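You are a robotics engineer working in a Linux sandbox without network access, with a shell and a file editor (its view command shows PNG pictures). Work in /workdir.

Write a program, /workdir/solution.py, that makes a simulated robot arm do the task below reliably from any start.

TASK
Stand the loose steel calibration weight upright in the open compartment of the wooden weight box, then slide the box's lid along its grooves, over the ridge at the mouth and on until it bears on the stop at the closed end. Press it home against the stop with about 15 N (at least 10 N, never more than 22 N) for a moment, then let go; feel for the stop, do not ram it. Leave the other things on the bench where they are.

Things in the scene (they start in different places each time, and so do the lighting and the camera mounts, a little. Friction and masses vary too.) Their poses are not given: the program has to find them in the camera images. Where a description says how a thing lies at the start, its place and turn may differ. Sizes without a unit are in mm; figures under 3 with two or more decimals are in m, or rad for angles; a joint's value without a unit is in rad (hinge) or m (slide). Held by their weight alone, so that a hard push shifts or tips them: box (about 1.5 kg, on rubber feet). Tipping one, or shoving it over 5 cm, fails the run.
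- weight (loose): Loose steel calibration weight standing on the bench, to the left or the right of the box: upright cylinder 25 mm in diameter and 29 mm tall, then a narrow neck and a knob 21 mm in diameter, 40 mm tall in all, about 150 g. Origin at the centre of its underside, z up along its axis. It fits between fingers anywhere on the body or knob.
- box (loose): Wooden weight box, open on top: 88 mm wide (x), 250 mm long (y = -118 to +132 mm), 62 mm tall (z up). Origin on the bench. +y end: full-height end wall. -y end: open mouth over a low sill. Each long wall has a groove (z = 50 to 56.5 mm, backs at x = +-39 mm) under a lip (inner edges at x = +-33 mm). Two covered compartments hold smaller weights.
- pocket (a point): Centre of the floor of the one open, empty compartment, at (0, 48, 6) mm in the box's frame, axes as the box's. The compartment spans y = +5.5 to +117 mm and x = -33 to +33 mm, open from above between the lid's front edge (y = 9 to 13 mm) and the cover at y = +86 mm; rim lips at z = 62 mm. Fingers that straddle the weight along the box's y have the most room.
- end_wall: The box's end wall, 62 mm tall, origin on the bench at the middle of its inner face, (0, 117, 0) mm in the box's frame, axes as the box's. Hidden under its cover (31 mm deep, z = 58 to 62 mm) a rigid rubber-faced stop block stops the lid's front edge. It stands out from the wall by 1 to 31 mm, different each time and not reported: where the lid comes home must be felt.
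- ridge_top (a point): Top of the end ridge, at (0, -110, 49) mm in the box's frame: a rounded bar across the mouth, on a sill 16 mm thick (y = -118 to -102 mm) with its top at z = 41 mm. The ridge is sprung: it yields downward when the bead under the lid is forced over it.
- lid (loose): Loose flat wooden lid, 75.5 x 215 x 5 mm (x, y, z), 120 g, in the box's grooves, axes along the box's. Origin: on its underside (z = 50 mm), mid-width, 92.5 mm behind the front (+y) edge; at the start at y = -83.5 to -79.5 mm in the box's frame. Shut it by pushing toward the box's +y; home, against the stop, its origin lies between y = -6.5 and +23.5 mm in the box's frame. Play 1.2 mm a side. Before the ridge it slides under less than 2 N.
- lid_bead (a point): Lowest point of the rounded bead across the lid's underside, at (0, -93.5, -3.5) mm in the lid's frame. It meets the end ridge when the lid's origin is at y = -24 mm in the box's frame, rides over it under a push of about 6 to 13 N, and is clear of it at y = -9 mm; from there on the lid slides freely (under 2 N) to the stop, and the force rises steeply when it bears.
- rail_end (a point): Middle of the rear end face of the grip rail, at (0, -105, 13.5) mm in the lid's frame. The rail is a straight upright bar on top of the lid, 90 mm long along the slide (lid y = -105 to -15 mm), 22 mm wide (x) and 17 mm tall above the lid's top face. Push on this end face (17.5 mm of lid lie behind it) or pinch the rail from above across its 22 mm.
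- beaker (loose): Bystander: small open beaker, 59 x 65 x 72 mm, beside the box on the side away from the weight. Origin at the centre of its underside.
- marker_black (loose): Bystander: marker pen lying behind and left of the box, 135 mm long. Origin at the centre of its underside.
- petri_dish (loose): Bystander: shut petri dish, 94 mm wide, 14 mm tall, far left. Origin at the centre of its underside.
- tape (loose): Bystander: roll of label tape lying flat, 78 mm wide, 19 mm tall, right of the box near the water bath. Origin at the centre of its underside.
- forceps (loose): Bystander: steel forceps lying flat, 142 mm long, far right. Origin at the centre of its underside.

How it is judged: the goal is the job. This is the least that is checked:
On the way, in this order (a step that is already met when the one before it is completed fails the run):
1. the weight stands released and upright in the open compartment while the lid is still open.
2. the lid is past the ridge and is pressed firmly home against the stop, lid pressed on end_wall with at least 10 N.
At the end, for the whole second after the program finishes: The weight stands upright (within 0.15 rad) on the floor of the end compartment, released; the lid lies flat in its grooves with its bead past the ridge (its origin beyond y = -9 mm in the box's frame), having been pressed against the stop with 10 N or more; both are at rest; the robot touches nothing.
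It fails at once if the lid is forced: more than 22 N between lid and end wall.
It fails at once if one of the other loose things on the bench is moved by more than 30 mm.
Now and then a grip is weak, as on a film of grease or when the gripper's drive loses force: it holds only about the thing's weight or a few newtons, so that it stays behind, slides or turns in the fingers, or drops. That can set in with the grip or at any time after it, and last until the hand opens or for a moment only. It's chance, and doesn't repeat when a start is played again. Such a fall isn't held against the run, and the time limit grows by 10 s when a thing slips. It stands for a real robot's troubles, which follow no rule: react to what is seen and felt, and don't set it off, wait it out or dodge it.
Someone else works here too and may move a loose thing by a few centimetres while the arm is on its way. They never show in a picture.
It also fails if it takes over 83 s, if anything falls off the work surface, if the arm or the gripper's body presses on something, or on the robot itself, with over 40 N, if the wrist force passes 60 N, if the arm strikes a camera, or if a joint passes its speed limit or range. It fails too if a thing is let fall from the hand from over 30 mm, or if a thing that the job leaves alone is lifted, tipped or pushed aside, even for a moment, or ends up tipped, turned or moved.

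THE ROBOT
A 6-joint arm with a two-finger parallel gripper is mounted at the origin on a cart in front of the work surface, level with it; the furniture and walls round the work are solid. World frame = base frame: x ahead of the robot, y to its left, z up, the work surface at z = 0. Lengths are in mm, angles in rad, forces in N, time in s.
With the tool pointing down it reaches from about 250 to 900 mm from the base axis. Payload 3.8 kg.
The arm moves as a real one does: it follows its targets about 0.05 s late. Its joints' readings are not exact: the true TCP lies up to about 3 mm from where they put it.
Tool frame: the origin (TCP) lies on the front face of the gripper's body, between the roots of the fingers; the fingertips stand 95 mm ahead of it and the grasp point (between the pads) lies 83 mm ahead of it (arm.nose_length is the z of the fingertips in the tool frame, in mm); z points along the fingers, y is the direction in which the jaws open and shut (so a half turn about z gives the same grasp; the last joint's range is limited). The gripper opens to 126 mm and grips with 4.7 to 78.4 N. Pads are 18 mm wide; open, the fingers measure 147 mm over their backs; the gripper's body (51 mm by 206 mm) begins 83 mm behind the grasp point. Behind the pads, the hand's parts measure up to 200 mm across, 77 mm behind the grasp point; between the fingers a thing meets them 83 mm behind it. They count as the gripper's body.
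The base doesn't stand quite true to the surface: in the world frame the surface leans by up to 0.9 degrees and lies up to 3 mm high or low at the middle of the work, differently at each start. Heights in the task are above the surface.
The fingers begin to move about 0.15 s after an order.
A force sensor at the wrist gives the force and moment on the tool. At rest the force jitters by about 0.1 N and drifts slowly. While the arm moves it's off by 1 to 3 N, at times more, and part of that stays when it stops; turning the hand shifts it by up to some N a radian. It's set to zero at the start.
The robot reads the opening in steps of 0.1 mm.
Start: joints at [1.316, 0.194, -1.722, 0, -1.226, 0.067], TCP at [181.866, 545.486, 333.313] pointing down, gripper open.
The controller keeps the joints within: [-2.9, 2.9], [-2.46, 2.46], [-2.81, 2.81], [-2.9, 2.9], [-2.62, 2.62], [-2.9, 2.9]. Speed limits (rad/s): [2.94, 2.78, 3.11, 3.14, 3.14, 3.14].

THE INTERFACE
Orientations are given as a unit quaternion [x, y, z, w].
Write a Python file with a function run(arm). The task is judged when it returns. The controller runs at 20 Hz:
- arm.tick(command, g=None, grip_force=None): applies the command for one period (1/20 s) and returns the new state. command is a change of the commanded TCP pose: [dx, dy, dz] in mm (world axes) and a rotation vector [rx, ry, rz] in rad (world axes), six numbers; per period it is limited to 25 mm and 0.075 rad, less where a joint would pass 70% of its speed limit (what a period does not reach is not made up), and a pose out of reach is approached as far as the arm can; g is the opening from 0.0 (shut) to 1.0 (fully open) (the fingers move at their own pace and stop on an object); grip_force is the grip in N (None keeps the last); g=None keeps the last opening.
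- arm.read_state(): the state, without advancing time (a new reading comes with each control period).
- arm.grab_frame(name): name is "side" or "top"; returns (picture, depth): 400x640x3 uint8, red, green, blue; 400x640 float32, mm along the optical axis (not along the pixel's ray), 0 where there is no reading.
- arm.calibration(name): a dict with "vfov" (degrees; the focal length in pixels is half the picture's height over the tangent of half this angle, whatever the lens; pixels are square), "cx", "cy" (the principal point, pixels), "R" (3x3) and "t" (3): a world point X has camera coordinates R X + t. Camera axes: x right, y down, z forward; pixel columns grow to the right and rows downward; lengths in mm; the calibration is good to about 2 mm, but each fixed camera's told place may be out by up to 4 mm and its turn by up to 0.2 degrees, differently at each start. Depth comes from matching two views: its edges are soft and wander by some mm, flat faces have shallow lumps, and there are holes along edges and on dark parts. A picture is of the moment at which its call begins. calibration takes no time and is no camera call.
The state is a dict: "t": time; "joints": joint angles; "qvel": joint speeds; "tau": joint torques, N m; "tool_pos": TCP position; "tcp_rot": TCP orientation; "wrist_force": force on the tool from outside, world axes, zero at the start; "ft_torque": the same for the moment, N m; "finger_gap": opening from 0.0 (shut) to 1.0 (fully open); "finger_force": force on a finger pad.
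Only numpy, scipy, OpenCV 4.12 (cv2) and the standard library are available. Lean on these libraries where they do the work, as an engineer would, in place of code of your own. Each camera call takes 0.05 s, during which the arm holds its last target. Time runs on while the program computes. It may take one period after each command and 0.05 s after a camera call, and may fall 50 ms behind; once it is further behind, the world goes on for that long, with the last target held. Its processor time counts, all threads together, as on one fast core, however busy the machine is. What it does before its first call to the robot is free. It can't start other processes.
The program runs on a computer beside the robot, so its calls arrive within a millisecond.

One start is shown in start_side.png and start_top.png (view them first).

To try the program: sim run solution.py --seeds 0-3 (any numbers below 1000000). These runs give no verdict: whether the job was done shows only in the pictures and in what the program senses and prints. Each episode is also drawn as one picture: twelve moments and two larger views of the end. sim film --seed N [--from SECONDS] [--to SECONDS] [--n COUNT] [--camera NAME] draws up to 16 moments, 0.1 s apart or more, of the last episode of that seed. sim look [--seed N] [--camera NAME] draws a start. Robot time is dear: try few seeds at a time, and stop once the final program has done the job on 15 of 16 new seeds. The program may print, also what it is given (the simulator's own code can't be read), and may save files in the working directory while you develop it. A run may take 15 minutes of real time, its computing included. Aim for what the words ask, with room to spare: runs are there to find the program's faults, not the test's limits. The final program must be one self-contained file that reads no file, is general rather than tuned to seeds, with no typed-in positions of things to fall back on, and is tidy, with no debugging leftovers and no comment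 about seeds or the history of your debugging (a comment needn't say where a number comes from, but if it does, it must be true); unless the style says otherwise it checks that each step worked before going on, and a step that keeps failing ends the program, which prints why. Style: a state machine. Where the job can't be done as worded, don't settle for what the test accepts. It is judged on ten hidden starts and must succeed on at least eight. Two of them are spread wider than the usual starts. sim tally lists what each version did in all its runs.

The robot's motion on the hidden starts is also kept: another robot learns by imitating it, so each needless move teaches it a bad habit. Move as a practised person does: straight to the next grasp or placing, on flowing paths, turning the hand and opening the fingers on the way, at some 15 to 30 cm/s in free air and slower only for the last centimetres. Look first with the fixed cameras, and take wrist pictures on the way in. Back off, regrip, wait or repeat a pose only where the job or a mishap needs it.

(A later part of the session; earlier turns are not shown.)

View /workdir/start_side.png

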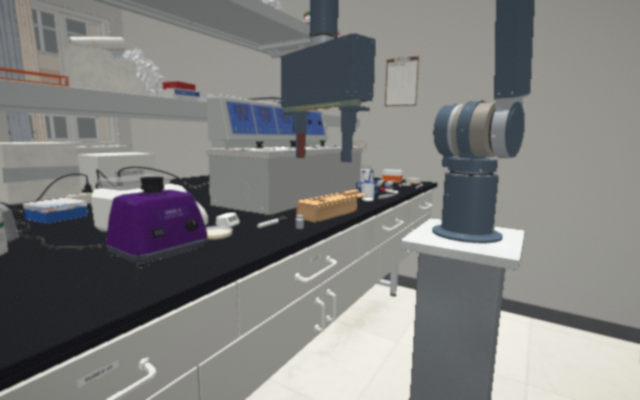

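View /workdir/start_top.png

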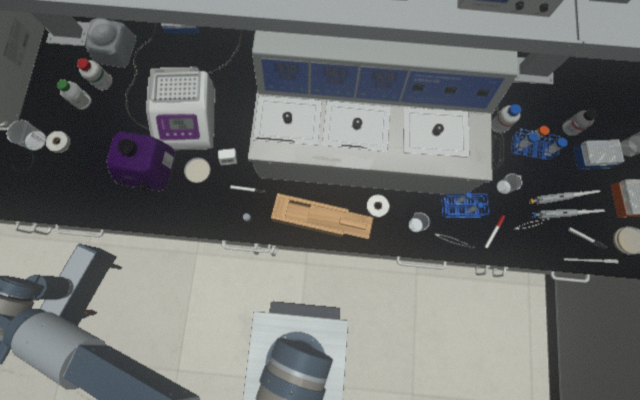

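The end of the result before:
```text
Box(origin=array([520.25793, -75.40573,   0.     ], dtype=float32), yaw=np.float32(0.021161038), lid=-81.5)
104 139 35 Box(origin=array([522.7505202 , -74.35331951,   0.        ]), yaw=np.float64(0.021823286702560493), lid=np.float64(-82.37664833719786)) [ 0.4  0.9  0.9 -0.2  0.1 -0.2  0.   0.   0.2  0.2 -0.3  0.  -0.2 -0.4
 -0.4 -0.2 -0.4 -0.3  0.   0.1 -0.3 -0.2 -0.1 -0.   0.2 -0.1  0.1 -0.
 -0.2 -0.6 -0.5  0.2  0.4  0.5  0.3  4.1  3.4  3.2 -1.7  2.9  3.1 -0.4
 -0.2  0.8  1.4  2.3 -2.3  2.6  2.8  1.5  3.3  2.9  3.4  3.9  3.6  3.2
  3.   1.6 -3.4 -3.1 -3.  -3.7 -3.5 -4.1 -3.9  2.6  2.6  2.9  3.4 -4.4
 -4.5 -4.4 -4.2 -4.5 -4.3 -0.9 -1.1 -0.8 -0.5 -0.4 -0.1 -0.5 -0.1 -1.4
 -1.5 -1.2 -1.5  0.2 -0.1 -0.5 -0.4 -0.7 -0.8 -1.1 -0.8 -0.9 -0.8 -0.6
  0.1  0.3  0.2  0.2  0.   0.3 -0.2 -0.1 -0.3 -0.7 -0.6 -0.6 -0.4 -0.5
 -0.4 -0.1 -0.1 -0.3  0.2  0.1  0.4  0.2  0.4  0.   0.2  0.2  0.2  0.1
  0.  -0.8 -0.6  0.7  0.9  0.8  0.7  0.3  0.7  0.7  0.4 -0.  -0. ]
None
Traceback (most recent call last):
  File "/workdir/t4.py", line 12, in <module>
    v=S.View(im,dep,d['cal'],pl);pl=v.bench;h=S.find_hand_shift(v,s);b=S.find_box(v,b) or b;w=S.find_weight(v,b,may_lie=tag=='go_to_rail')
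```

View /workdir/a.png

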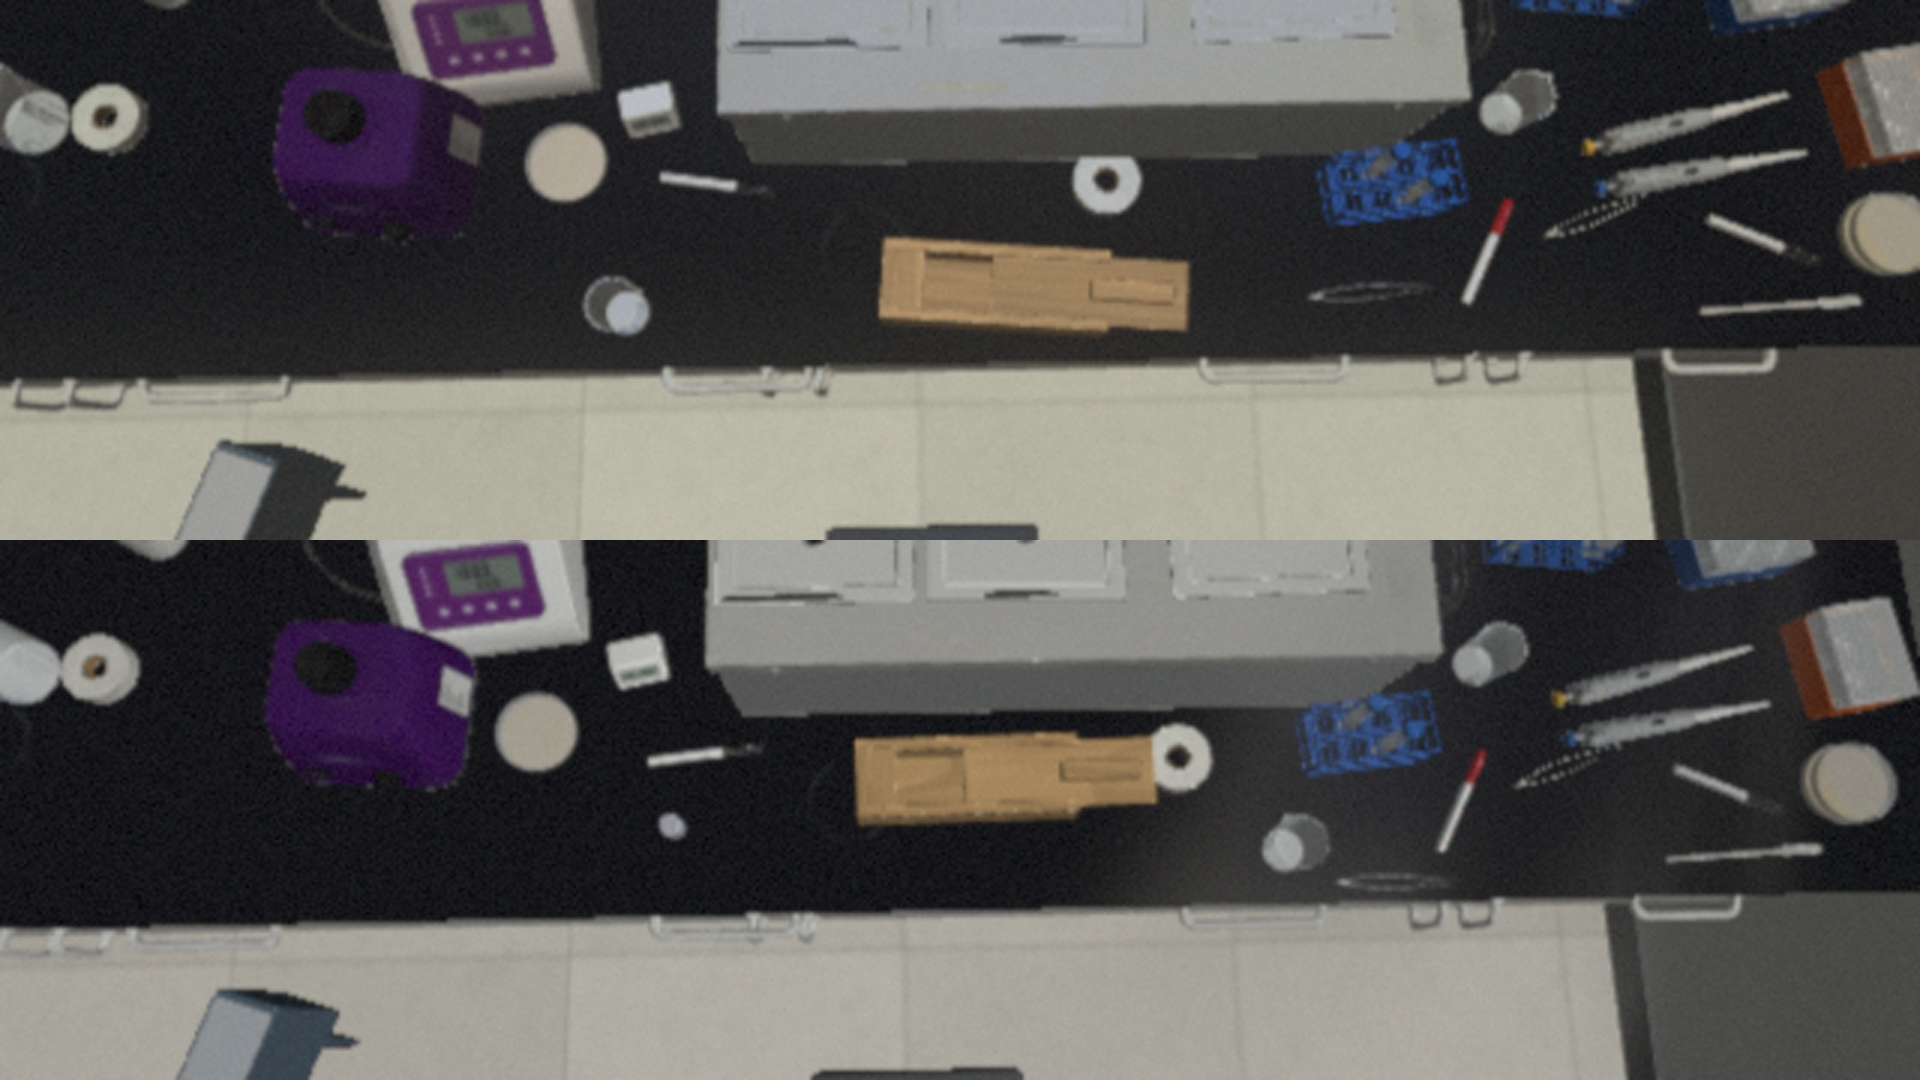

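```bash
cd /workdir; rm -f data/*; sim run cap.py --seeds 17 >/dev/null; sim look --seed 17; sim look --seed 17 --camera side; python3 - <<'E'
import pickle,cv2,numpy as np,glob,solution as S
d=pickle.load(open(glob.glob('data/*')[0],'rb'))
v=S.View(*d['top'][0],d['top_cal']);print(S.find_box(v,None))
a=np.mean([x[0] for x in d['side']],0).astype('u1')[150:250,270:430,::-1]
b=np.mean([x[0] for x in d['top']],0).astype('u1')[165:265,300:460,::-1]
z=cv2.applyColorMap(np.clip(np.nan_to_num(v.height)*3+20,0,255).astype('u1'),cv2.COLORMAP_TURBO)[165:265,300:460]
cv2.imwrite('a.png',cv2.resize(np.vstack([np.hstack([a,b]),np.hstack([z,z*0])]),None,fx=6,fy=6,interpolation=cv2.INTER_CUBIC))
E
```

View /workdir/a.png

```text
picture: /workdir/pics/look_1.png
picture: /workdir/pics/look_2.png
Box(origin=array([454.94547057, -82.09873314,   0.        ]), yaw=np.float64(-0.08323180634711572), lid=np.float64(-81.36293601550994))
```

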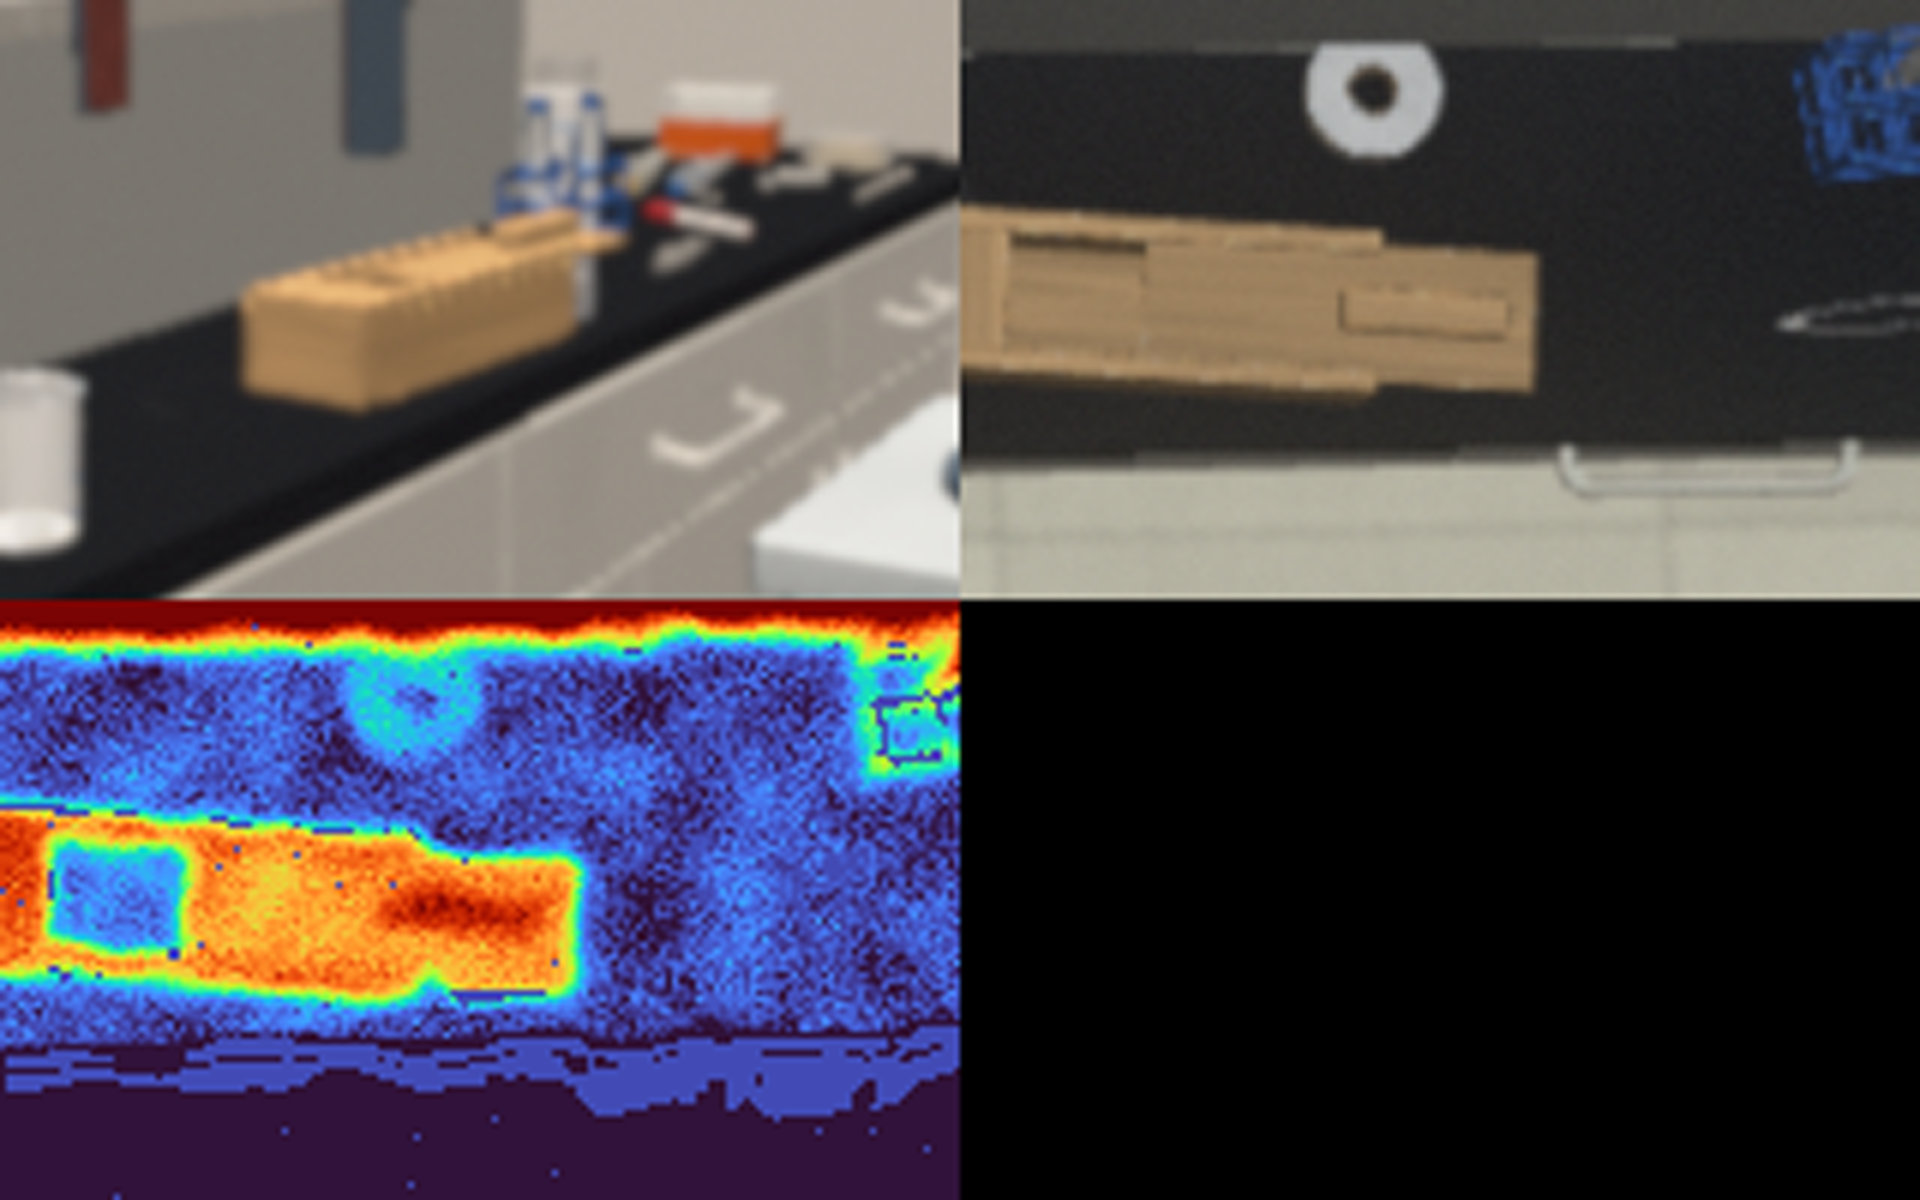

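```bash
cd /workdir; cp solution.py v1.py; python3 - <<'E'
s=open('solution.py').read()
def rep(a,b):
    global s
    assert s.count(a)==1,(a,s.count(a))
    s=s.replace(a,b)
def between(a,b,new):
    global s
    i=s.index(a);j=s.index(b,i) if b else len(s)
    s=s[:i]+new+s[j:]
between("# The box, in its own","class Failure",'''# The box, in its own frame. A place of the lid is the y of the lid's origin.
BOX_HALF_WIDTH, BOX_MOUTH, BOX_END, BOX_TOP = 44.0, -118.0, 132.0, 62.0
POCKET_HALF_WIDTH, POCKET_Y, POCKET_END, POCKET_FLOOR = 33.0, 48.0, 86.0, 6.0
LID_HALF_WIDTH, LID_REAR, LID_FRONT, LID_TOP = 37.75, -122.5, 92.5, 55.0
RAIL_HALF_WIDTH, RAIL_REAR, RAIL_FRONT, RAIL_TOP = 11.0, -105.0, -15.0, 72.0
LID_OPEN, LID_AT_RIDGE, LID_PAST_RIDGE, LID_FARTHEST = -81.5, -24.0, -9.0, 23.5

# How the job is done.
TRAVEL_SPEED, NEAR_SPEED, LOOK_SPEED, FEEL_SPEED = 270.0, 140.0, 70.0, 8.0
GRASP_OPENING = 60.0
GRASP_HEIGHT = 9.0          # fingertips over the weight's underside
HIGH_GRASP_HEIGHT = 17.0    # leaves enough of the weight below the fingers to push the rail with
GRIP_FORCE = 12.0           # low enough that the weight slides in the pads if it is set down hard
PUSH_HEIGHT = 63.0          # fingertips midway between the top of the lid and the top of the rail
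PUSH_Y = RAIL_REAR - 9.0    # middle of the shut fingers on the rail's end, in the lid's frame
PRESS_FORCE = 15.0
RIGHTING_LEAN = np.pi / 4   # a fallen weight is taken at this lean and stood up at the opposite one
MAX_ENTRIES = 8             # of any one state

Box = namedtuple("Box", "origin yaw lid")
Weight = namedtuple("Weight", "place heading")  # z of place: its support; heading: None if upright
Option = namedtuple("Option", "effort pose opening")
Grasp = namedtuple("Grasp", "pose opening width hang sequel")  # hang: fingertips over the underside


''')
s=s.replace("Weight(np.r_[middle[:2], support], heading)","Weight(np.r_[middle[:2], support], heading)")
rep('''def ramp(''','''def wrap(angle, period=2 * np.pi):
    return (angle + period / 2) % period - period / 2


def azimuth(point):
    return np.arctan2(point[1], point[0])


def raised(pose, height):
    return pose + [0, 0, height, 0, 0]


def ramp(''')
rep('''    def point_at(''','''    def grey_things(self):
        """0 to 1 for each pixel: how clearly it is colourless and brighter than the bench round it."""
        brightest = cv2.max(cv2.max(self.red, self.green), self.blue)
        dimmest = cv2.min(cv2.min(self.red, self.green), self.blue)
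        backdrop = cv2.morphologyEx(cv2.blur(brightest, (3, 3)), cv2.MORPH_OPEN, np.ones((41, 41)))
        colour = (brightest - dimmest) / (brightest + 25)
        grey = ramp(brightest - backdrop, 15, 55) * ramp(colour, 0.3, 0.14)
        return (grey * ~(self.height > 125)).astype(np.float32)

    def point_at(''')
between("        # Blur and the shaded wall","        good = shown &",'''        offsets -= 0.8  # blur makes the wood look wider than it is
        # Where a wall faces the camera, its top edge cannot be told from its foot.
        sight = view.eye - points
        walled = (rim[:, 2] == BOX_TOP) & ((sight * normals).sum(1) > 0.05 * sight[:, 2])
        shown = (view.sample(view.hidden, points[None])[0] == 0) & ~walled
''')
between("def support_height","# ---------------------------------------------------------------------------------- planning",'''def to_box(box, points):
    return (points - box.origin) @ turn(box.yaw)


def box_height(box, points):
    """The height of the box's and lid's upper surface under each point; 0 beside them."""
    local = to_box(box, points)
    x, y = np.abs(local[..., 0]), local[..., 1]
    along_lid = y - box.lid
    walls = (x < BOX_HALF_WIDTH) & (y > BOX_MOUTH) & (y < BOX_END)
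    return np.select(
        [(x < RAIL_HALF_WIDTH) & (along_lid > RAIL_REAR) & (along_lid < RAIL_FRONT),
         walls & ((x > POCKET_HALF_WIDTH) | (y > POCKET_END)),
         (x < LID_HALF_WIDTH) & (along_lid > LID_REAR) & (along_lid < LID_FRONT),
         walls],
        [RAIL_TOP, BOX_TOP, LID_TOP, POCKET_FLOOR], 0.0)


def find_weight(view, box, near=None, radius=None, may_lie=False):
    """The small grey raised thing of the weight's outline; None if there is none in clear sight."""
    grey = view.grey_things()
    contrast = cv2.GaussianBlur(grey, (0, 0), 2.0) - cv2.GaussianBlur(grey, (0, 0), 7.0)
    peaks = (contrast > 0.3) & (contrast == cv2.dilate(contrast, np.ones((7, 7))))
    lying = list(np.arange(-np.pi, np.pi, np.pi / 18)) if may_lie else []
    best = (0.87, None)
    for row, column in zip(*np.nonzero(peaks)):
        spot = view.point_at(row, column, LID_TOP)
        if spot[0] < 300 or np.hypot(*spot[:2]) > 850:
            continue
        if near is not None and np.linalg.norm(spot[:2] - near[:2]) > radius:
            continue
        heights = view.height[max(row - 2, 0):row + 3, max(column - 2, 0):column + 3]
        if np.sum(heights > 125) > 5:
            continue
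        heights = heights[heights < 125]
        # Depth on so small a thing is often missing, so it serves only to rule things out.
        top = np.percentile(heights, 80) if len(heights) >= 12 else np.nan
        support = float(box_height(box, spot))
        if support >= LID_TOP and top < LID_TOP + 5:
            support = float(box_height(box, view.point_at(row, column, 20)))
        if top < support + 12 or top > support + 55:
            continue
        upright = [] if may_lie and support == POCKET_FLOOR and top < support + 27 else [None]
        spot = view.point_at(row, column, support + WEIGHT_HEIGHT / 2)
        best = max(best, match_weight(view, grey, spot, support, upright + lying), key=lambda b: b[0])
    return best[1]


class Surroundings:
    """What stands on the bench, as points, leaving out the weight and the arm."""

    def __init__(self, view, box, weight, hand_tip):
        flat = (view.grey_things() > 0.9) & (view.height > -6) & (view.height < 14)  # too low for depth
        standing = (view.height >= 14) & (view.height < 330)
        points = np.r_[view.points[standing], view.on_bench(view.points[flat] * [1, 1, 0] + 14 * UP)]
        points = points[(points[:, 0] > 330) & (np.hypot(points[:, 0], points[:, 1]) < 950)]
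        unwanted = (np.linalg.norm(points[:, :2] - hand_tip[:2], axis=1) < 130) & (points[:, 2] > 85)
        unwanted &= points[:, 0] < hand_tip[0] + 80
        if weight is not None:
            unwanted |= (np.linalg.norm(points[:, :2] - weight.place[:2], axis=1)
                         < (27 if weight.heading is None else 32))
        # The box's own shape is known better than depth shows it.
        x, y, z = to_box(box, points).T
        unwanted |= ((np.abs(x) < BOX_HALF_WIDTH + 10) & (y > box.lid + LID_REAR - 12)
                     & (y < BOX_END + 12) & (z < 90))
        x, y = np.meshgrid(np.arange(-43.5, 44, 3.0), np.arange(BOX_END - 0.5, box.lid + LID_REAR, -3.0))
        surface = box.origin + np.c_[x.ravel(), y.ravel(), np.zeros(x.size)] @ turn(box.yaw).T
        surface[:, 2] = box_height(box, surface)
        self.points = np.r_[points[~unwanted], view.on_bench(surface[surface[:, 2] > POCKET_FLOOR])]
        self.tall = self.points[self.points[:, 2] > 90]
        walls, low = self.points[self.points[:, 2] > 130], self.points[self.points[:, 2] < 100]
        from_wall = KDTree(walls[:, :2]).query(low[:, :2], distance_upper_bound=25)[0]
        self.low = low[np.isinf(from_wall)]  # the foot of a wall is not to be stepped over
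        taken = cv2.medianBlur((flat | (np.abs(view.height) > 12)).astype(np.uint8), 3)
        room = cv2.distanceTransform(1 - taken, cv2.DIST_L2, 3) * view.depth / view.focal
        spots = view.points[::5, ::5][room[::5, ::5] > 50] * [1, 1, 0]
        reach = np.hypot(spots[:, 0], spots[:, 1])
        self.free_spots = view.on_bench(spots[(spots[:, 0] > 330) & (reach < 680)])

    def spots_near(self, place):
        """Clear places on the bench, the nearest first."""
        return self.free_spots[np.argsort(np.linalg.norm(self.free_spots[:, :2] - place[:2], axis=1))]


''')
between("def clearance","def sight_margin",'''def clearance(obstacles, pose, opening):
    """Distance from the hand at pose (x, y, z, yaw, lean) to the obstacle points."""
    reach = 135 + 450 * abs(np.sin(pose[4]))
    obstacles = obstacles[(np.abs(obstacles[:, :2] - pose[:2]) < reach).all(1)]
    if len(obstacles) < 5:
        return np.inf
    local = (obstacles - pose[:3]) @ hand_rotation(*pose[3:]).as_matrix()
    local = np.abs(local * [1, 1, 0]) - local * UP
    finger = opening / 2 + FINGER_THICKNESS
    distance = np.inf
    for half_x, half_y, low, high in ((12, finger, 0, 45), (15, finger, 45, 85), (26, 103, 85, 200),
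                                      (32, 32, 200, 315), (85, 85, 315, 480)):
        outside = np.abs(local - [0, 0, (low + high) / 2]) - [half_x, half_y, (high - low) / 2]
        signed = np.linalg.norm(np.maximum(outside, 0), axis=1) + np.minimum(outside.max(1), 0)
        distance = np.minimum(distance, signed)
    return np.partition(distance, 4)[4]  # stray points don't count


def roomiest(obstacles, options):
    """The option that best trades its effort against room for the hand, and that room."""
    best = (np.inf, None, -np.inf)
    for option in sorted(options, key=lambda o: o.effort):
        if option.effort >= best[0]:
            break
        room = clearance(obstacles, option.pose, option.opening)
        cost = option.effort + max(0.0, 14 - room) + 3 * max(0.0, 4 - room)
        if cost < best[0]:
            best = (cost, option, room)
    return best[1:]


def roomy_pose(obstacles, tip, yaw, lean, yaw_range):
    """The pose at `tip`, turned from `yaw` no further than it takes to leave the hand's body room."""
    changes = np.arange(-yaw_range, yaw_range + 0.01, 0.1)
    return roomiest(obstacles, [Option(5 * abs(c), np.r_[tip, yaw + c, lean], 0.0) for c in changes])[0].pose


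def standing_grasps(tip):
    """Ways to take an upright weight with the fingertips about `tip`."""
    return [Option(5 * abs(yaw) + 20 * abs(lean) + (GRASP_OPENING - opening) / 4,
                   np.r_[tip - 10 * np.tan(lean) * turn(yaw)[:, 0], yaw, lean], opening)
            for yaw in np.arange(-1.65, 1.66, 0.15) for lean in (0.0, -0.12, -0.24)
            for opening in (GRASP_OPENING, 42.0) if lean == 0 or abs(yaw) < 0.8]


def lying_grasps(place, heading):
    """Ways to take a fallen weight from above: (option, its width) across the body or end to end."""
    across = azimuth(place) + wrap(heading - azimuth(place), np.pi)
    endwise = azimuth(place) + wrap(heading + np.pi / 2 - azimuth(place), np.pi)
    body = place - 4 * turn(heading)[:, 0]
    grasps = []
    for yaw, middle, width in ((across, body, 2 * BODY_RADIUS), (endwise, place, WEIGHT_HEIGHT)):
        for change in (0.0, -0.2, 0.2):
            for spare, aside in ((24, 0), (10, 0), (10, -4), (10, 4)):
                tip = middle + aside * turn(yaw)[:, 1] + 5 * UP
                effort = 15 * abs(change) + (24 - spare) / 4 + abs(aside) / 2
                grasps.append((Option(effort, np.r_[tip, yaw + change, 0.0], width + spare), width))
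    return grasps


def righting_pose(place, heading):
    """The pose for taking a fallen weight with the hand leaning over its knob."""
    yaw = azimuth(place) + wrap(heading - azimuth(place), np.pi)
    return np.r_[place - 7 * turn(heading)[:, 0] + 11 * UP, yaw, RIGHTING_LEAN * np.cos(yaw - heading)]


def can_lean(obstacles, pose):
    """Whether there is room for a steeply leaning hand, and the wrist stays away from straight."""
    towards_base = -np.sign(pose[4]) * np.cos(pose[3] - azimuth(pose))
    return towards_base < 0.35 and clearance(obstacles, pose, 50.0) > 10


''')
between("    def mean_force","# ---------------------------------------------------------------------------------- the job",'''    def lower(self, legs, limit, until=None):
        """Go down by (pose, speed) legs; stop dead and return True if something resists."""
        free = self.force[2]

        def stopped():
            return self.force[2] - free > limit or (until is not None and until())

        if any(self.go(pose, speed, stopped) for pose, speed in legs) or self.settle(4, stopped):
            self.halt()
            return True
        return False


''')
between("class Job:","    def run(self):",'''class Job:
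    """The state machine: each state is a method that returns the next state, or None at the end.

    Usual course: survey, approach, take, carry, place, go_to_rail, slide_lid, feel_for_stop, press,
    withdraw. A weight under the lid's overhang adds uncover and reopen. After a mishap the hand
    stands clear and the survey decides afresh; a fallen weight goes through stand_up, and before
    that through lay_out if it lies awkwardly.
    """

    def __init__(self, arm):
        self.arm = arm
        self.hand = Hand(arm)
        self.calibration = arm.calibration("top")
        self.view = self.box = self.weight = self.surroundings = self.grasp = None
        self.height_shifts = []
        self.disturbed = False      # the weight may have fallen over
        self.push_attitude = None   # (yaw, lean) of the hand on the rail
        self.free_force = None      # wrist force while the lid slides freely

''')
between("    def map_obstacles","    def feel_for_stop",'''    def in_box(self, x, y, z):
        return self.view.on_bench(self.box.origin + turn(self.box.yaw) @ [x, y, z])

    def lid_is_open(self):
        return self.box.lid < LID_OPEN + 8

    def stands_in_pocket(self, weight):
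        return weight is not None and weight.heading is None and weight.place[2] == POCKET_FLOOR

    def plan_grasp(self):
        """Choose how to take the weight as it now stands or lies. False if there is no room to."""
        points = self.surroundings.points
        place, heading = self.view.on_bench(self.weight.place), self.weight.heading
        if heading is None:
            hang = GRASP_HEIGHT if self.lid_is_open() else HIGH_GRASP_HEIGHT
            option, room = roomiest(points, standing_grasps(place + hang * UP))
            self.grasp = Grasp(option.pose, option.opening, 2 * BODY_RADIUS, hang, self.carry)
        elif can_lean(points, righting_pose(place, heading)):
            self.grasp = Grasp(righting_pose(place, heading), 50.0, 2 * BODY_RADIUS, 13.0, self.stand_up)
            return True
        else:
            grasps = lying_grasps(place, heading)
            option, room = roomiest(points, [option for option, _ in grasps])
            width = next(width for other, width in grasps if other is option)
            self.grasp = Grasp(option.pose, option.opening, width, 5.0, self.lay_out)
        return room > 1.0

    def grip_changed(self):
        return not -2.2 < self.hand.gap - self.grasp.width < 2.5

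    def placing_pose(self):
        """The hand's pose with the weight standing in the pocket."""
        lean = self.grasp.pose[4]
        tip = self.in_box(-25 * np.tan(lean), POCKET_Y, POCKET_FLOOR + self.grasp.hang)
        return roomy_pose(self.surroundings.tall, tip, self.box.yaw, lean, 0.2)

    def bring(self, goal):
        """Lift the weight and take it to `goal`, no higher than it must. False if the grip changes."""
        hand = self.hand
        lifted = hand.lead
        lifted[2] = max(lifted[2], self.grasp.pose[2] + 40)
        path = route(self.surroundings.low, lifted, goal, GRASP_OPENING, self.grasp.hang + 24)
        return not (hand.go(path[0], 120, self.grip_changed)
                    or hand.go(path[1:], TRAVEL_SPEED, self.grip_changed))

    def set_down(self, pose):
        """Lower the weight until it is borne. Returns how far above `pose` that was."""
        hand = self.hand
        legs = [(raised(pose, height), speed) for height, speed in
                ((56, LOOK_SPEED), (16, 100), (4, 35), (-4, FEEL_SPEED)) if pose[2] + height < hand.lead[2]]
        hand.lower(legs, 3.0, self.grip_changed)
        hand.halt()
        return hand.tip[2] - pose[2]

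    def let_go(self):
        hand = self.hand
        hand.opening = self.grasp.width + 10
        hand.nudge(0.3 * UP)
        hand.settle(12, lambda: hand.gap > hand.opening - 4)
        hand.go(raised(hand.lead, 12), LOOK_SPEED)

    def put_on_bench(self, pose):
        """Set the weight down at a clear place, to be taken again."""
        if not self.bring(raised(pose, 50)):
            return self.slipped
        self.set_down(pose)
        self.let_go()
        return self.stand_clear

    def pushing_pose(self, lid):
        """The hand's pose with the shut fingers against the rail, for a given place of the lid."""
        return np.r_[self.in_box(0, lid + PUSH_Y, PUSH_HEIGHT), self.push_attitude]

    def hover_at_rail(self):
        """Bring the shut fingers over the lid's rear and look from there."""
        hand = self.hand
        tip = self.in_box(0, self.box.lid + PUSH_Y - 8, PUSH_HEIGHT)
        self.push_attitude = roomy_pose(self.surroundings.tall, tip, self.box.yaw, 0.0, 0.4)[3:]
        hand.opening, hand.grip = 0.0, 40.0
        over = raised(self.pushing_pose(self.box.lid - 8), 32)
        hand.go(route(self.surroundings.low, hand.lead, over, 0.0, 20), TRAVEL_SPEED)
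        hand.go(raised(over, -13), 40)
        box_before = self.box
        self.look()
        if self.box is not box_before:
            hand.go(raised(self.pushing_pose(self.box.lid - 8), 24), NEAR_SPEED)
            hand.settle(3)

    def engage_rail(self):
        """Lower the fingers behind the rail. False if they come down on something."""
        if self.hand.lower([(self.pushing_pose(self.box.lid - 8), 45), (self.pushing_pose(self.box.lid - 2), 40)], 5.0):
            self.report("the fingers came down on something behind the rail")
            self.hand.nudge(3 * UP)
            return False
        self.free_force = self.hand.force
        return True

    def leave_rail(self):
        back = self.pushing_pose(self.lid_place() - 7)
        self.hand.go(back, 35)
        self.hand.go(raised(back, 45), NEAR_SPEED)

    def lid_place(self):
        """The lid's place while the fingers bear on the rail."""
        return to_box(self.box, self.hand.tip)[1] - PUSH_Y

    def push_force(self):
        return (self.free_force - self.hand.force) @ turn(self.box.yaw)[:, 1]

    # ---- states

    def survey(self):
        """Find the box and the weight with the arm out of the way, and decide what is next."""
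        for _ in range(3):
            box_seen = self.look()
            self.weight = find_weight(self.view, self.box, may_lie=self.disturbed) if box_seen else None
            if self.weight is not None:
                break
        if not box_seen:
            raise Failure("the box cannot be made out")
        self.surroundings = Surroundings(self.view, self.box, self.weight, self.hand.tip)
        if self.stands_in_pocket(self.weight):
            return self.go_to_rail
        if self.weight is not None and self.plan_grasp():
            return self.approach if self.weight.heading is None else self.take
        if self.lid_is_open() and (self.weight is None or to_box(self.box, self.weight.place)[1] < BOX_MOUTH):
            return self.uncover
        raise Failure("the weight is nowhere to be seen" if self.weight is None
                      else "the fingers have no room round the weight")

    def stand_clear(self):
        """Draw the empty hand back, out of the camera's sight of the bench."""
        self.disturbed = True
        self.draw_back(GRASP_OPENING)
        return self.survey

    def uncover(self):
        """Slide the lid forward, short of the ridge, off a weight that stands under its overhang."""
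        self.report("the weight is under the lid's overhang or too near it")
        self.hover_at_rail()
        if self.engage_rail():
            self.hand.go(self.pushing_pose(LID_AT_RIDGE - 4), 60, lambda: self.push_force() > 4)
            self.hand.settle(6, lambda: self.push_force() > 4)
            self.box = self.box._replace(lid=self.lid_place())
            self.leave_rail()
        return self.stand_clear

    def approach(self):
        """Reach for the weight, and look once more from the last place where it shows."""
        hand = self.hand
        hand.opening = self.grasp.opening
        lookout = last_look_pose(self.view.eye, hand.lead, self.grasp.pose)
        hand.go(route(self.surroundings.low, hand.lead, lookout, hand.opening, 25), TRAVEL_SPEED)
        onward = (self.grasp.pose - hand.lead) * [1, 1, 0, 1, 1]
        hand.go(hand.lead + onward * 20 / np.linalg.norm(onward[:2]), LOOK_SPEED)
        box_before = self.box
        self.look()
        weight = find_weight(self.view, self.box, self.weight.place, 90)
        if self.box is not box_before:
            return self.stand_clear
        if weight is None:
            if self.disturbed:
                return self.take  # it was seen a moment ago, from close by
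            self.report("the weight is no longer to be seen")
            return self.stand_clear
        moved = np.linalg.norm(weight.place - self.weight.place)
        if moved > 3:
            self.report(f"the weight has been moved by {moved:.0f} mm")
            self.weight = weight
            if not self.plan_grasp():
                return self.stand_clear
        return self.take

    def take(self):
        """Come down round the weight and shut the fingers on it."""
        hand, pose = self.hand, self.grasp.pose
        hand.opening, hand.grip = self.grasp.opening, GRIP_FORCE
        hand.go(route(self.surroundings.low, hand.lead, raised(pose, 50), hand.opening, 18), NEAR_SPEED)
        # Round a fallen weight there is little room, and the fingers go nearly to its support.
        fast, slow = (100, 50) if self.weight.heading is None else (30, 12)
        if hand.lower([(raised(pose, 12), fast), (pose, slow)], 6.0):
            self.report("the fingers came down on something")
            hand.nudge(3 * UP)
            return self.stand_clear
        hand.opening = 0.0
        hand.settle(5)
        self.look()
        hand.settle(14, lambda: hand.state["finger_force"] > 0.8 * GRIP_FORCE or hand.gap < 15)
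        hand.settle(1)
        if self.grip_changed():
            self.report(f"the fingers shut to {hand.gap:.1f} mm, not to the weight's width")
            hand.opening = self.grasp.opening
            hand.settle()
            return self.stand_clear
        return self.grasp.sequel

    def carry(self):
        """Take the weight over the pocket, and make sure from there where the box is."""
        if not self.lid_is_open():
            return self.reopen
        hand, rim = self.hand, BOX_TOP - POCKET_FLOOR
        over = raised(self.placing_pose(), rim + 24)
        if not self.bring(over) or hand.go(raised(over, -12), 40, self.grip_changed):
            return self.slipped
        box_before = self.box
        if not self.look():
            self.report("the box does not show from over the pocket")
            return self.find_box_again
        if self.box is not box_before:
            hand.go(raised(self.placing_pose(), rim + 18), NEAR_SPEED)
            hand.settle(3)
        return self.place

    def find_box_again(self):
        """Look at the box from further back, with the weight still in the hand."""
        self.draw_back(0.0, self.grasp.pose[4])
        if not any(self.look() for _ in range(3)):
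            raise Failure("the box cannot be made out")
        self.surroundings = Surroundings(self.view, self.box, None, self.hand.tip)
        if not self.lid_is_open():
            return self.reopen
        return self.place if self.bring(raised(self.placing_pose(), BOX_TOP + 18)) else self.slipped

    def reopen(self):
        """Push the lid open again by the front of its rail, with the weight in the hand."""
        hand, lean = self.hand, self.grasp.pose[4]
        tips = [self.in_box(0, lid + RAIL_FRONT + BODY_RADIUS, LID_TOP + 5 + self.grasp.hang)
                for lid in (self.box.lid + 9, LID_OPEN)]
        end = roomy_pose(self.surroundings.tall, tips[1], self.box.yaw, lean, 0.4)
        start = np.r_[tips[0], end[3:]]
        if not self.bring(raised(start, 32)):
            return self.slipped
        if hand.lower([(raised(start, 12), 50), (start, 25)], 3.0, self.grip_changed):
            hand.nudge(4 * UP)
            end[2] = hand.lead[2]
        if hand.go(end, 50, self.grip_changed) or hand.settle(6, self.grip_changed):
            return self.slipped
        hand.go(raised(np.r_[self.in_box(0, LID_OPEN + 10, 0)[:2], end[2:]], 12), LOOK_SPEED)
        self.box = self.box._replace(lid=LID_OPEN)
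        return self.carry

    def slipped(self):
        """The opening has changed: the weight now hangs by its knob, or is gone."""
        hand = self.hand
        hand.halt_gently()
        if self.grasp.sequel == self.carry and abs(hand.gap - 2 * KNOB_RADIUS) < 2.5:
            self.report("the weight has slid down to its knob")
            self.grasp = self.grasp._replace(width=hand.gap, hang=WEIGHT_HEIGHT - 6)
            hand.go(raised(hand.lead, 25), 100, self.grip_changed)
            return self.carry
        if not self.grip_changed():
            return self.grasp.sequel
        self.report(f"the weight has slipped from the fingers (opening {hand.gap:.1f} mm)")
        return self.stand_clear

    def stand_up(self):
        """Swing the hand over to the opposite lean, which brings the weight upright, and set it down."""
        yaw, lean = self.grasp.pose[3:]
        for spot in self.surroundings.spots_near(self.grasp.pose):
            pose = np.r_[spot + self.grasp.hang * UP, yaw, -lean]
            pose[3] += np.clip(wrap(azimuth(spot) + np.pi / 2 - yaw, np.pi), -0.7, 0.7)
            if can_lean(self.surroundings.points, pose):
                return self.put_on_bench(pose)
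        raise Failure("there is no room on the bench to stand the weight up")

    def lay_out(self):
        """Lay a fallen weight where, and the way round that, the leaning hand can take it."""
        points, yaw = self.surroundings.points, self.grasp.pose[3]
        for spot in self.surroundings.spots_near(self.grasp.pose):
            change = wrap(azimuth(spot) + np.pi / 2 - self.weight.heading, np.pi)
            pose = np.r_[spot + self.grasp.hang * UP, yaw + change, 0.0]
            leaning = righting_pose(spot, self.weight.heading + change)
            if (abs(pose[3] - azimuth(spot)) < 2.5 and clearance(points, pose, GRASP_OPENING) > 14
                    and clearance(points, leaning, GRASP_OPENING) > 18):
                return self.put_on_bench(pose)
        raise Failure("there is no room on the bench to lay the weight out")

    def place(self):
        """Lower the weight until the pocket's floor takes it, and let go."""
        hand, pose = self.hand, self.placing_pose()
        height = self.set_down(pose)
        if self.grip_changed():
            return self.slipped
        if height > 30:
            self.report("the weight met the rim")
            hand.nudge(2 * UP)
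            return self.find_box_again
        self.report(f"weight set down, {height:+.1f} mm from the expected height")
        self.let_go()
        hand.go(raised(pose, RAIL_TOP + 20 - self.grasp.hang), NEAR_SPEED)
        return self.go_to_rail

    def go_to_rail(self):
        """Go to the lid's rear, and check from there that the weight stands in the pocket."""
        self.hover_at_rail()
        weight = find_weight(self.view, self.box, self.in_box(0, POCKET_Y, 0), 55, may_lie=True)
        if not self.stands_in_pocket(weight) and not self.stands_in_pocket(self.weight):
            self.report("the weight does not show upright in the pocket")
            return self.stand_clear
        return self.slide_lid

    def slide_lid(self):
        """Push the rail's end until the bead has gone over the ridge."""
        hand = self.hand
        if not self.engage_rail():
            return self.stand_clear
        readings = []

        def resisted():
            readings.append(hand.force)
            return self.push_force() > 4

        met = (hand.go(self.pushing_pose(max(LID_AT_RIDGE - 6, self.box.lid)), 70, resisted)
               or hand.go(self.pushing_pose(LID_AT_RIDGE + 14), 20, resisted))
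        if not met or self.lid_place() < LID_AT_RIDGE - 8:
            trouble = "the ridge was not felt where it should be"
        else:
            self.free_force = np.median(readings[-12:][:10], axis=0)
            if not hand.go(self.pushing_pose(LID_PAST_RIDGE - 3), 20, lambda: self.push_force() > 19):
                return self.feel_for_stop
            trouble = "the lid jams at the ridge"
        self.report(trouble)
        hand.halt()
        if met:
            self.box = self.box._replace(lid=self.lid_place())
        self.leave_rail()
        return self.stand_clear

''')
rep("self.pushing_pose(LID_FARTHEST + 12, self.attitude)","self.pushing_pose(LID_FARTHEST + 12)")
between("    def withdraw(self):","def run(arm)",'''    def withdraw(self):
        self.leave_rail()
        self.hand.settle()
        self.report("done")
        return None


''')
rep('''    def pushing_pose(self, lid):''','''    def draw_back(self, opening, lean=-0.2):
        hand = self.hand
        above = hand.lead
        above[2] = max(above[2], 125.0)
        hand.go(above, NEAR_SPEED)
        hand.opening = opening
        hand.go([290.0, above[1], 135.0, 0.0, lean], TRAVEL_SPEED)
        hand.settle()

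    def pushing_pose(self, lid):''')
rep('''    def nudge(self, step):''','''    def halt_gently(self):
        """Come to rest where the lead point is."""
        self.settle()

    def nudge(self, step):''')
s=s.replace('''    def halt_gently(self):
        """Come to rest where the lead point is."""
        self.settle()

''','').replace("hand.halt_gently()","hand.settle()")
open('solution.py','w').write(s)
E
cat > t8.py <<'E'
import pickle,glob,time,numpy as np,solution as S
np.set_printoptions(precision=1,suppress=True,linewidth=200,legacy='1.25')
om=S.match_weight;sc=[]
def mw(v,g,spot,sup,h):
    r=om(v,g,spot,sup,h);sc.append(round(r[0],2));return r
S.match_weight=mw
for fn in sorted(glob.glob('logs/d_*_[56]2*')):
    d=pickle.load(open(fn,'rb'));b=None;pl=None;print(fn[7:-4],end=' ');last=None
    for tag,s,im,dep in d['fr']:
        if tag==last:continue
        last=tag
        v=S.View(im,dep,d['cal'],pl);pl=v.bench;b2=S.find_box(v,b)
        if b2 is None:print(tag,'NOBOX',end=' ')
        elif b and S.boxes_differ(b,b2):print(tag,'DIFF',b2.origin-b.origin,round(b2.yaw-b.yaw,3),end=' ')
        b=b or b2
        if tag in('grasp','carry'):continue
        sc.clear();w=S.find_weight(v,b,*((b.origin+S.turn(b.yaw)@[0,48,0],55) if tag=='go_to_rail' else (None,None)),may_lie=tag in('go_to_rail','slipped'))
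        print('|',tag[:4],w and (w.place,w.heading and round(w.heading,1)),sorted(sc)[-2:],end=' ')
        if w and w.place[2]==6:
            g=v.level_grid(w.place[:2],(7,7),3.3,26);print('top %.0f'%(np.nanpercentile(v.sample(v.height,g),80)-6),end=' ')
        if tag=='survey' and w:
            t=time.process_time();su=S.Surroundings(v,b,w,s['tool_pos']);o,r=S.roomiest(su.points,S.standing_grasps(v.on_bench(w.place)+[0,0,9]));print(o.pose[3:].round(2).tolist(),o.opening,round(r),len(su.free_spots),'%.2fs'%(time.process_time()-t),end=' ')
    print()
E
python3 t8.py
```

```text
1206_5242 | surv (array([ 493.7, -328.2,    0. ]), None) [0.7, 0.99] [-0.0, 0.0] 60.0 26 53 0.02s | appr (array([ 511.2, -337.4,    0. ]), None) [0.61, 0.98] | surv (array([ 511.2, -337.4,    0. ]), None) [0.67, 0.98] [-0.0, 0.0] 60.0 34 51 0.02s | appr (array([ 511.2, -337.4,    0. ]), None) [0.67, 0.98] | go_t (array([502. , -11.3,   6. ]), None) [0.97] top 34 
1360_6222 | surv (array([493.1, 371.8,   0. ]), None) [0.76, 0.98] [-0.0, 0.0] 60.0 40 56 0.02s | appr (array([524.1, 388.2,   0. ]), None) [0.7, 0.97] | slip None [0.79, 0.87] 
1491_6232 | surv (array([477.7, 270.4,   0. ]), None) [0.68, 0.97] [-0.0, 0.0] 60.0 64 94 0.02s | appr (array([456.2, 286. ,   0. ]), None) [0.76, 0.97] | slip (array([492. , 132.5,   0. ]), 1.6) [0.86, 0.97] 
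1523_6222 | surv (array([ 510.1, -419.5,    0. ]), None) [0.7, 0.97] [-0.0, 0.0] 60.0 16 127 0.02s | appr (array([ 510.1, -419.5,    0. ]), None) [0.71, 0.96] | slip (array([ 492.7, -220.5,    0. ]), -1.9) [0.82, 0.98] 
1653_5261 | surv (array([ 566.5, -389.8,    0. ]), None) [0.71, 0.98] [-0.0, -0.12] 60.0 15 110 0.03s | appr (array([ 566.5, -389.8,    0. ]), None) [0.71, 0.98] | go_t (array([515.8,  31.9,   6. ]), None) [0.97] top 33 
1679_5272 | surv (array([ 409.9, -452.6,    0. ]), None) [0.78, 0.98] [-0.0, 0.0] 60.0 35 75 0.02s | appr (array([ 410.4, -452.2,    0. ]), None) [0.72, 0.98] | go_t (array([475.2, 168.5,   6. ]), None) [0.97] top 36 
1789_5262 | surv (array([ 533.5, -319. ,    0. ]), None) [0.67, 0.98] [-0.0, 0.0] 60.0 24 69 0.02s | appr (array([ 514.9, -331. ,    0. ]), None) [0.67, 0.98] | go_t (array([510.5,  70.8,   6. ]), None) [0.99] top 33 
208_6213 | surv None [0.64, 0.74] 
2170_6225 | surv (array([426. , 452.2,   0. ]), None) [0.55, 0.95] [-0.0, 0.0] 60.0 75 68 0.02s | appr (array([426. , 452.2,   0. ]), None) [0.84, 0.96] | slip (array([473.6, 213.9,   0. ]), None) [0.82, 0.97] 
2223_5259 | surv (array([528.2, 428.2,   0. ]), None) [0.63, 0.97] [0.3, 0.0] 60.0 19 63 0.02s | appr (array([537.6, 441.9,   0. ]), None) [0.68, 0.98] | go_t (array([461.5, 127.5,   6. ]), None) [0.99] top 36 
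2747_5259 | surv (array([ 443.5, -296.9,    0. ]), None) [0.66, 0.98] [-0.0, 0.0] 60.0 23 71 0.02s | appr (array([ 443.5, -296.9,    0. ]), None) [0.84, 0.98] | go_t (array([504.8,  29.1,   6. ]), None) [0.97] top 30 
2820_5273 | surv (array([ 423. , -452.3,    0. ]), None) [0.88, 0.98] [-0.0, 0.0] 60.0 36 71 0.02s | appr (array([ 423. , -452.3,    0. ]), None) [0.64, 0.98] | go_t (array([488.2, -34.5,   6. ]), None) [0.98] top 35 
3272_6234 | surv (array([ 512.5, -340.5,    0. ]), None) [0.85, 0.98] [-0.0, 0.0] 60.0 50 74 0.02s | appr (array([ 512.5, -340.5,    0. ]), None) [0.85, 0.98] | slip (array([ 401.3, -191.8,    0. ]), 0.5) [0.9, 0.96] 
3600_5237 | surv (array([525.6, 433. ,   0. ]), None) [0.69, 0.97] [0.3, 0.0] 60.0 16 84 0.02s | appr (array([525.6, 433. ,   0. ]), None) [0.68, 0.97] | go_t (array([506.2,  48. ,   6. ]), None) [0.98] top 36 
3928_6233 | surv (array([ 505.2, -327.6,    0. ]), None) [0.76, 0.97] [-0.0, 0.0] 60.0 19 74 0.02s | appr (array([ 505.2, -327.6,    0. ]), None) [0.76, 0.97] | slip (array([494.9,  68. ,   6. ]), -2.6) [0.88, 0.95] top 23 
673_6221 | surv (array([ 463.2, -452.6,    0. ]), None) [0.6, 0.96] [-0.0, 0.0] 60.0 31 44 0.02s | appr (array([ 482.5, -456. ,    0. ]), None) [0.73, 0.97] | slip (array([ 488.4, -310.6,    0. ]), 1.6) [0.76, 0.96] 
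778_5272 | surv (array([ 467.6, -296.4,    0. ]), None) [0.79, 0.98] [-0.75, 0.0] 60.0 18 108 0.04s | appr (array([ 449.9, -323.5,    0. ]), None) [0.67, 0.98] | go_t (array([474. ,   2.9,   6. ]), None) [0.99] top 37 
972_5240 | surv (array([ 564.1, -322.7,    0. ]), None) [0.74, 0.98] [-0.0, -0.12] 60.0 15 77 0.04s | appr None [0.73, 0.84] | surv (array([ 551.6, -300.8,    0. ]), None) [0.74, 0.99] [-0.0, 0.0] 42.0 5 80 0.31s | appr (array([ 551.6, -301.8,    0. ]), None) [0.74, 0.98] | go_t (array([442.9,  42.4,   6. ]), None) [0.96] top 35
```

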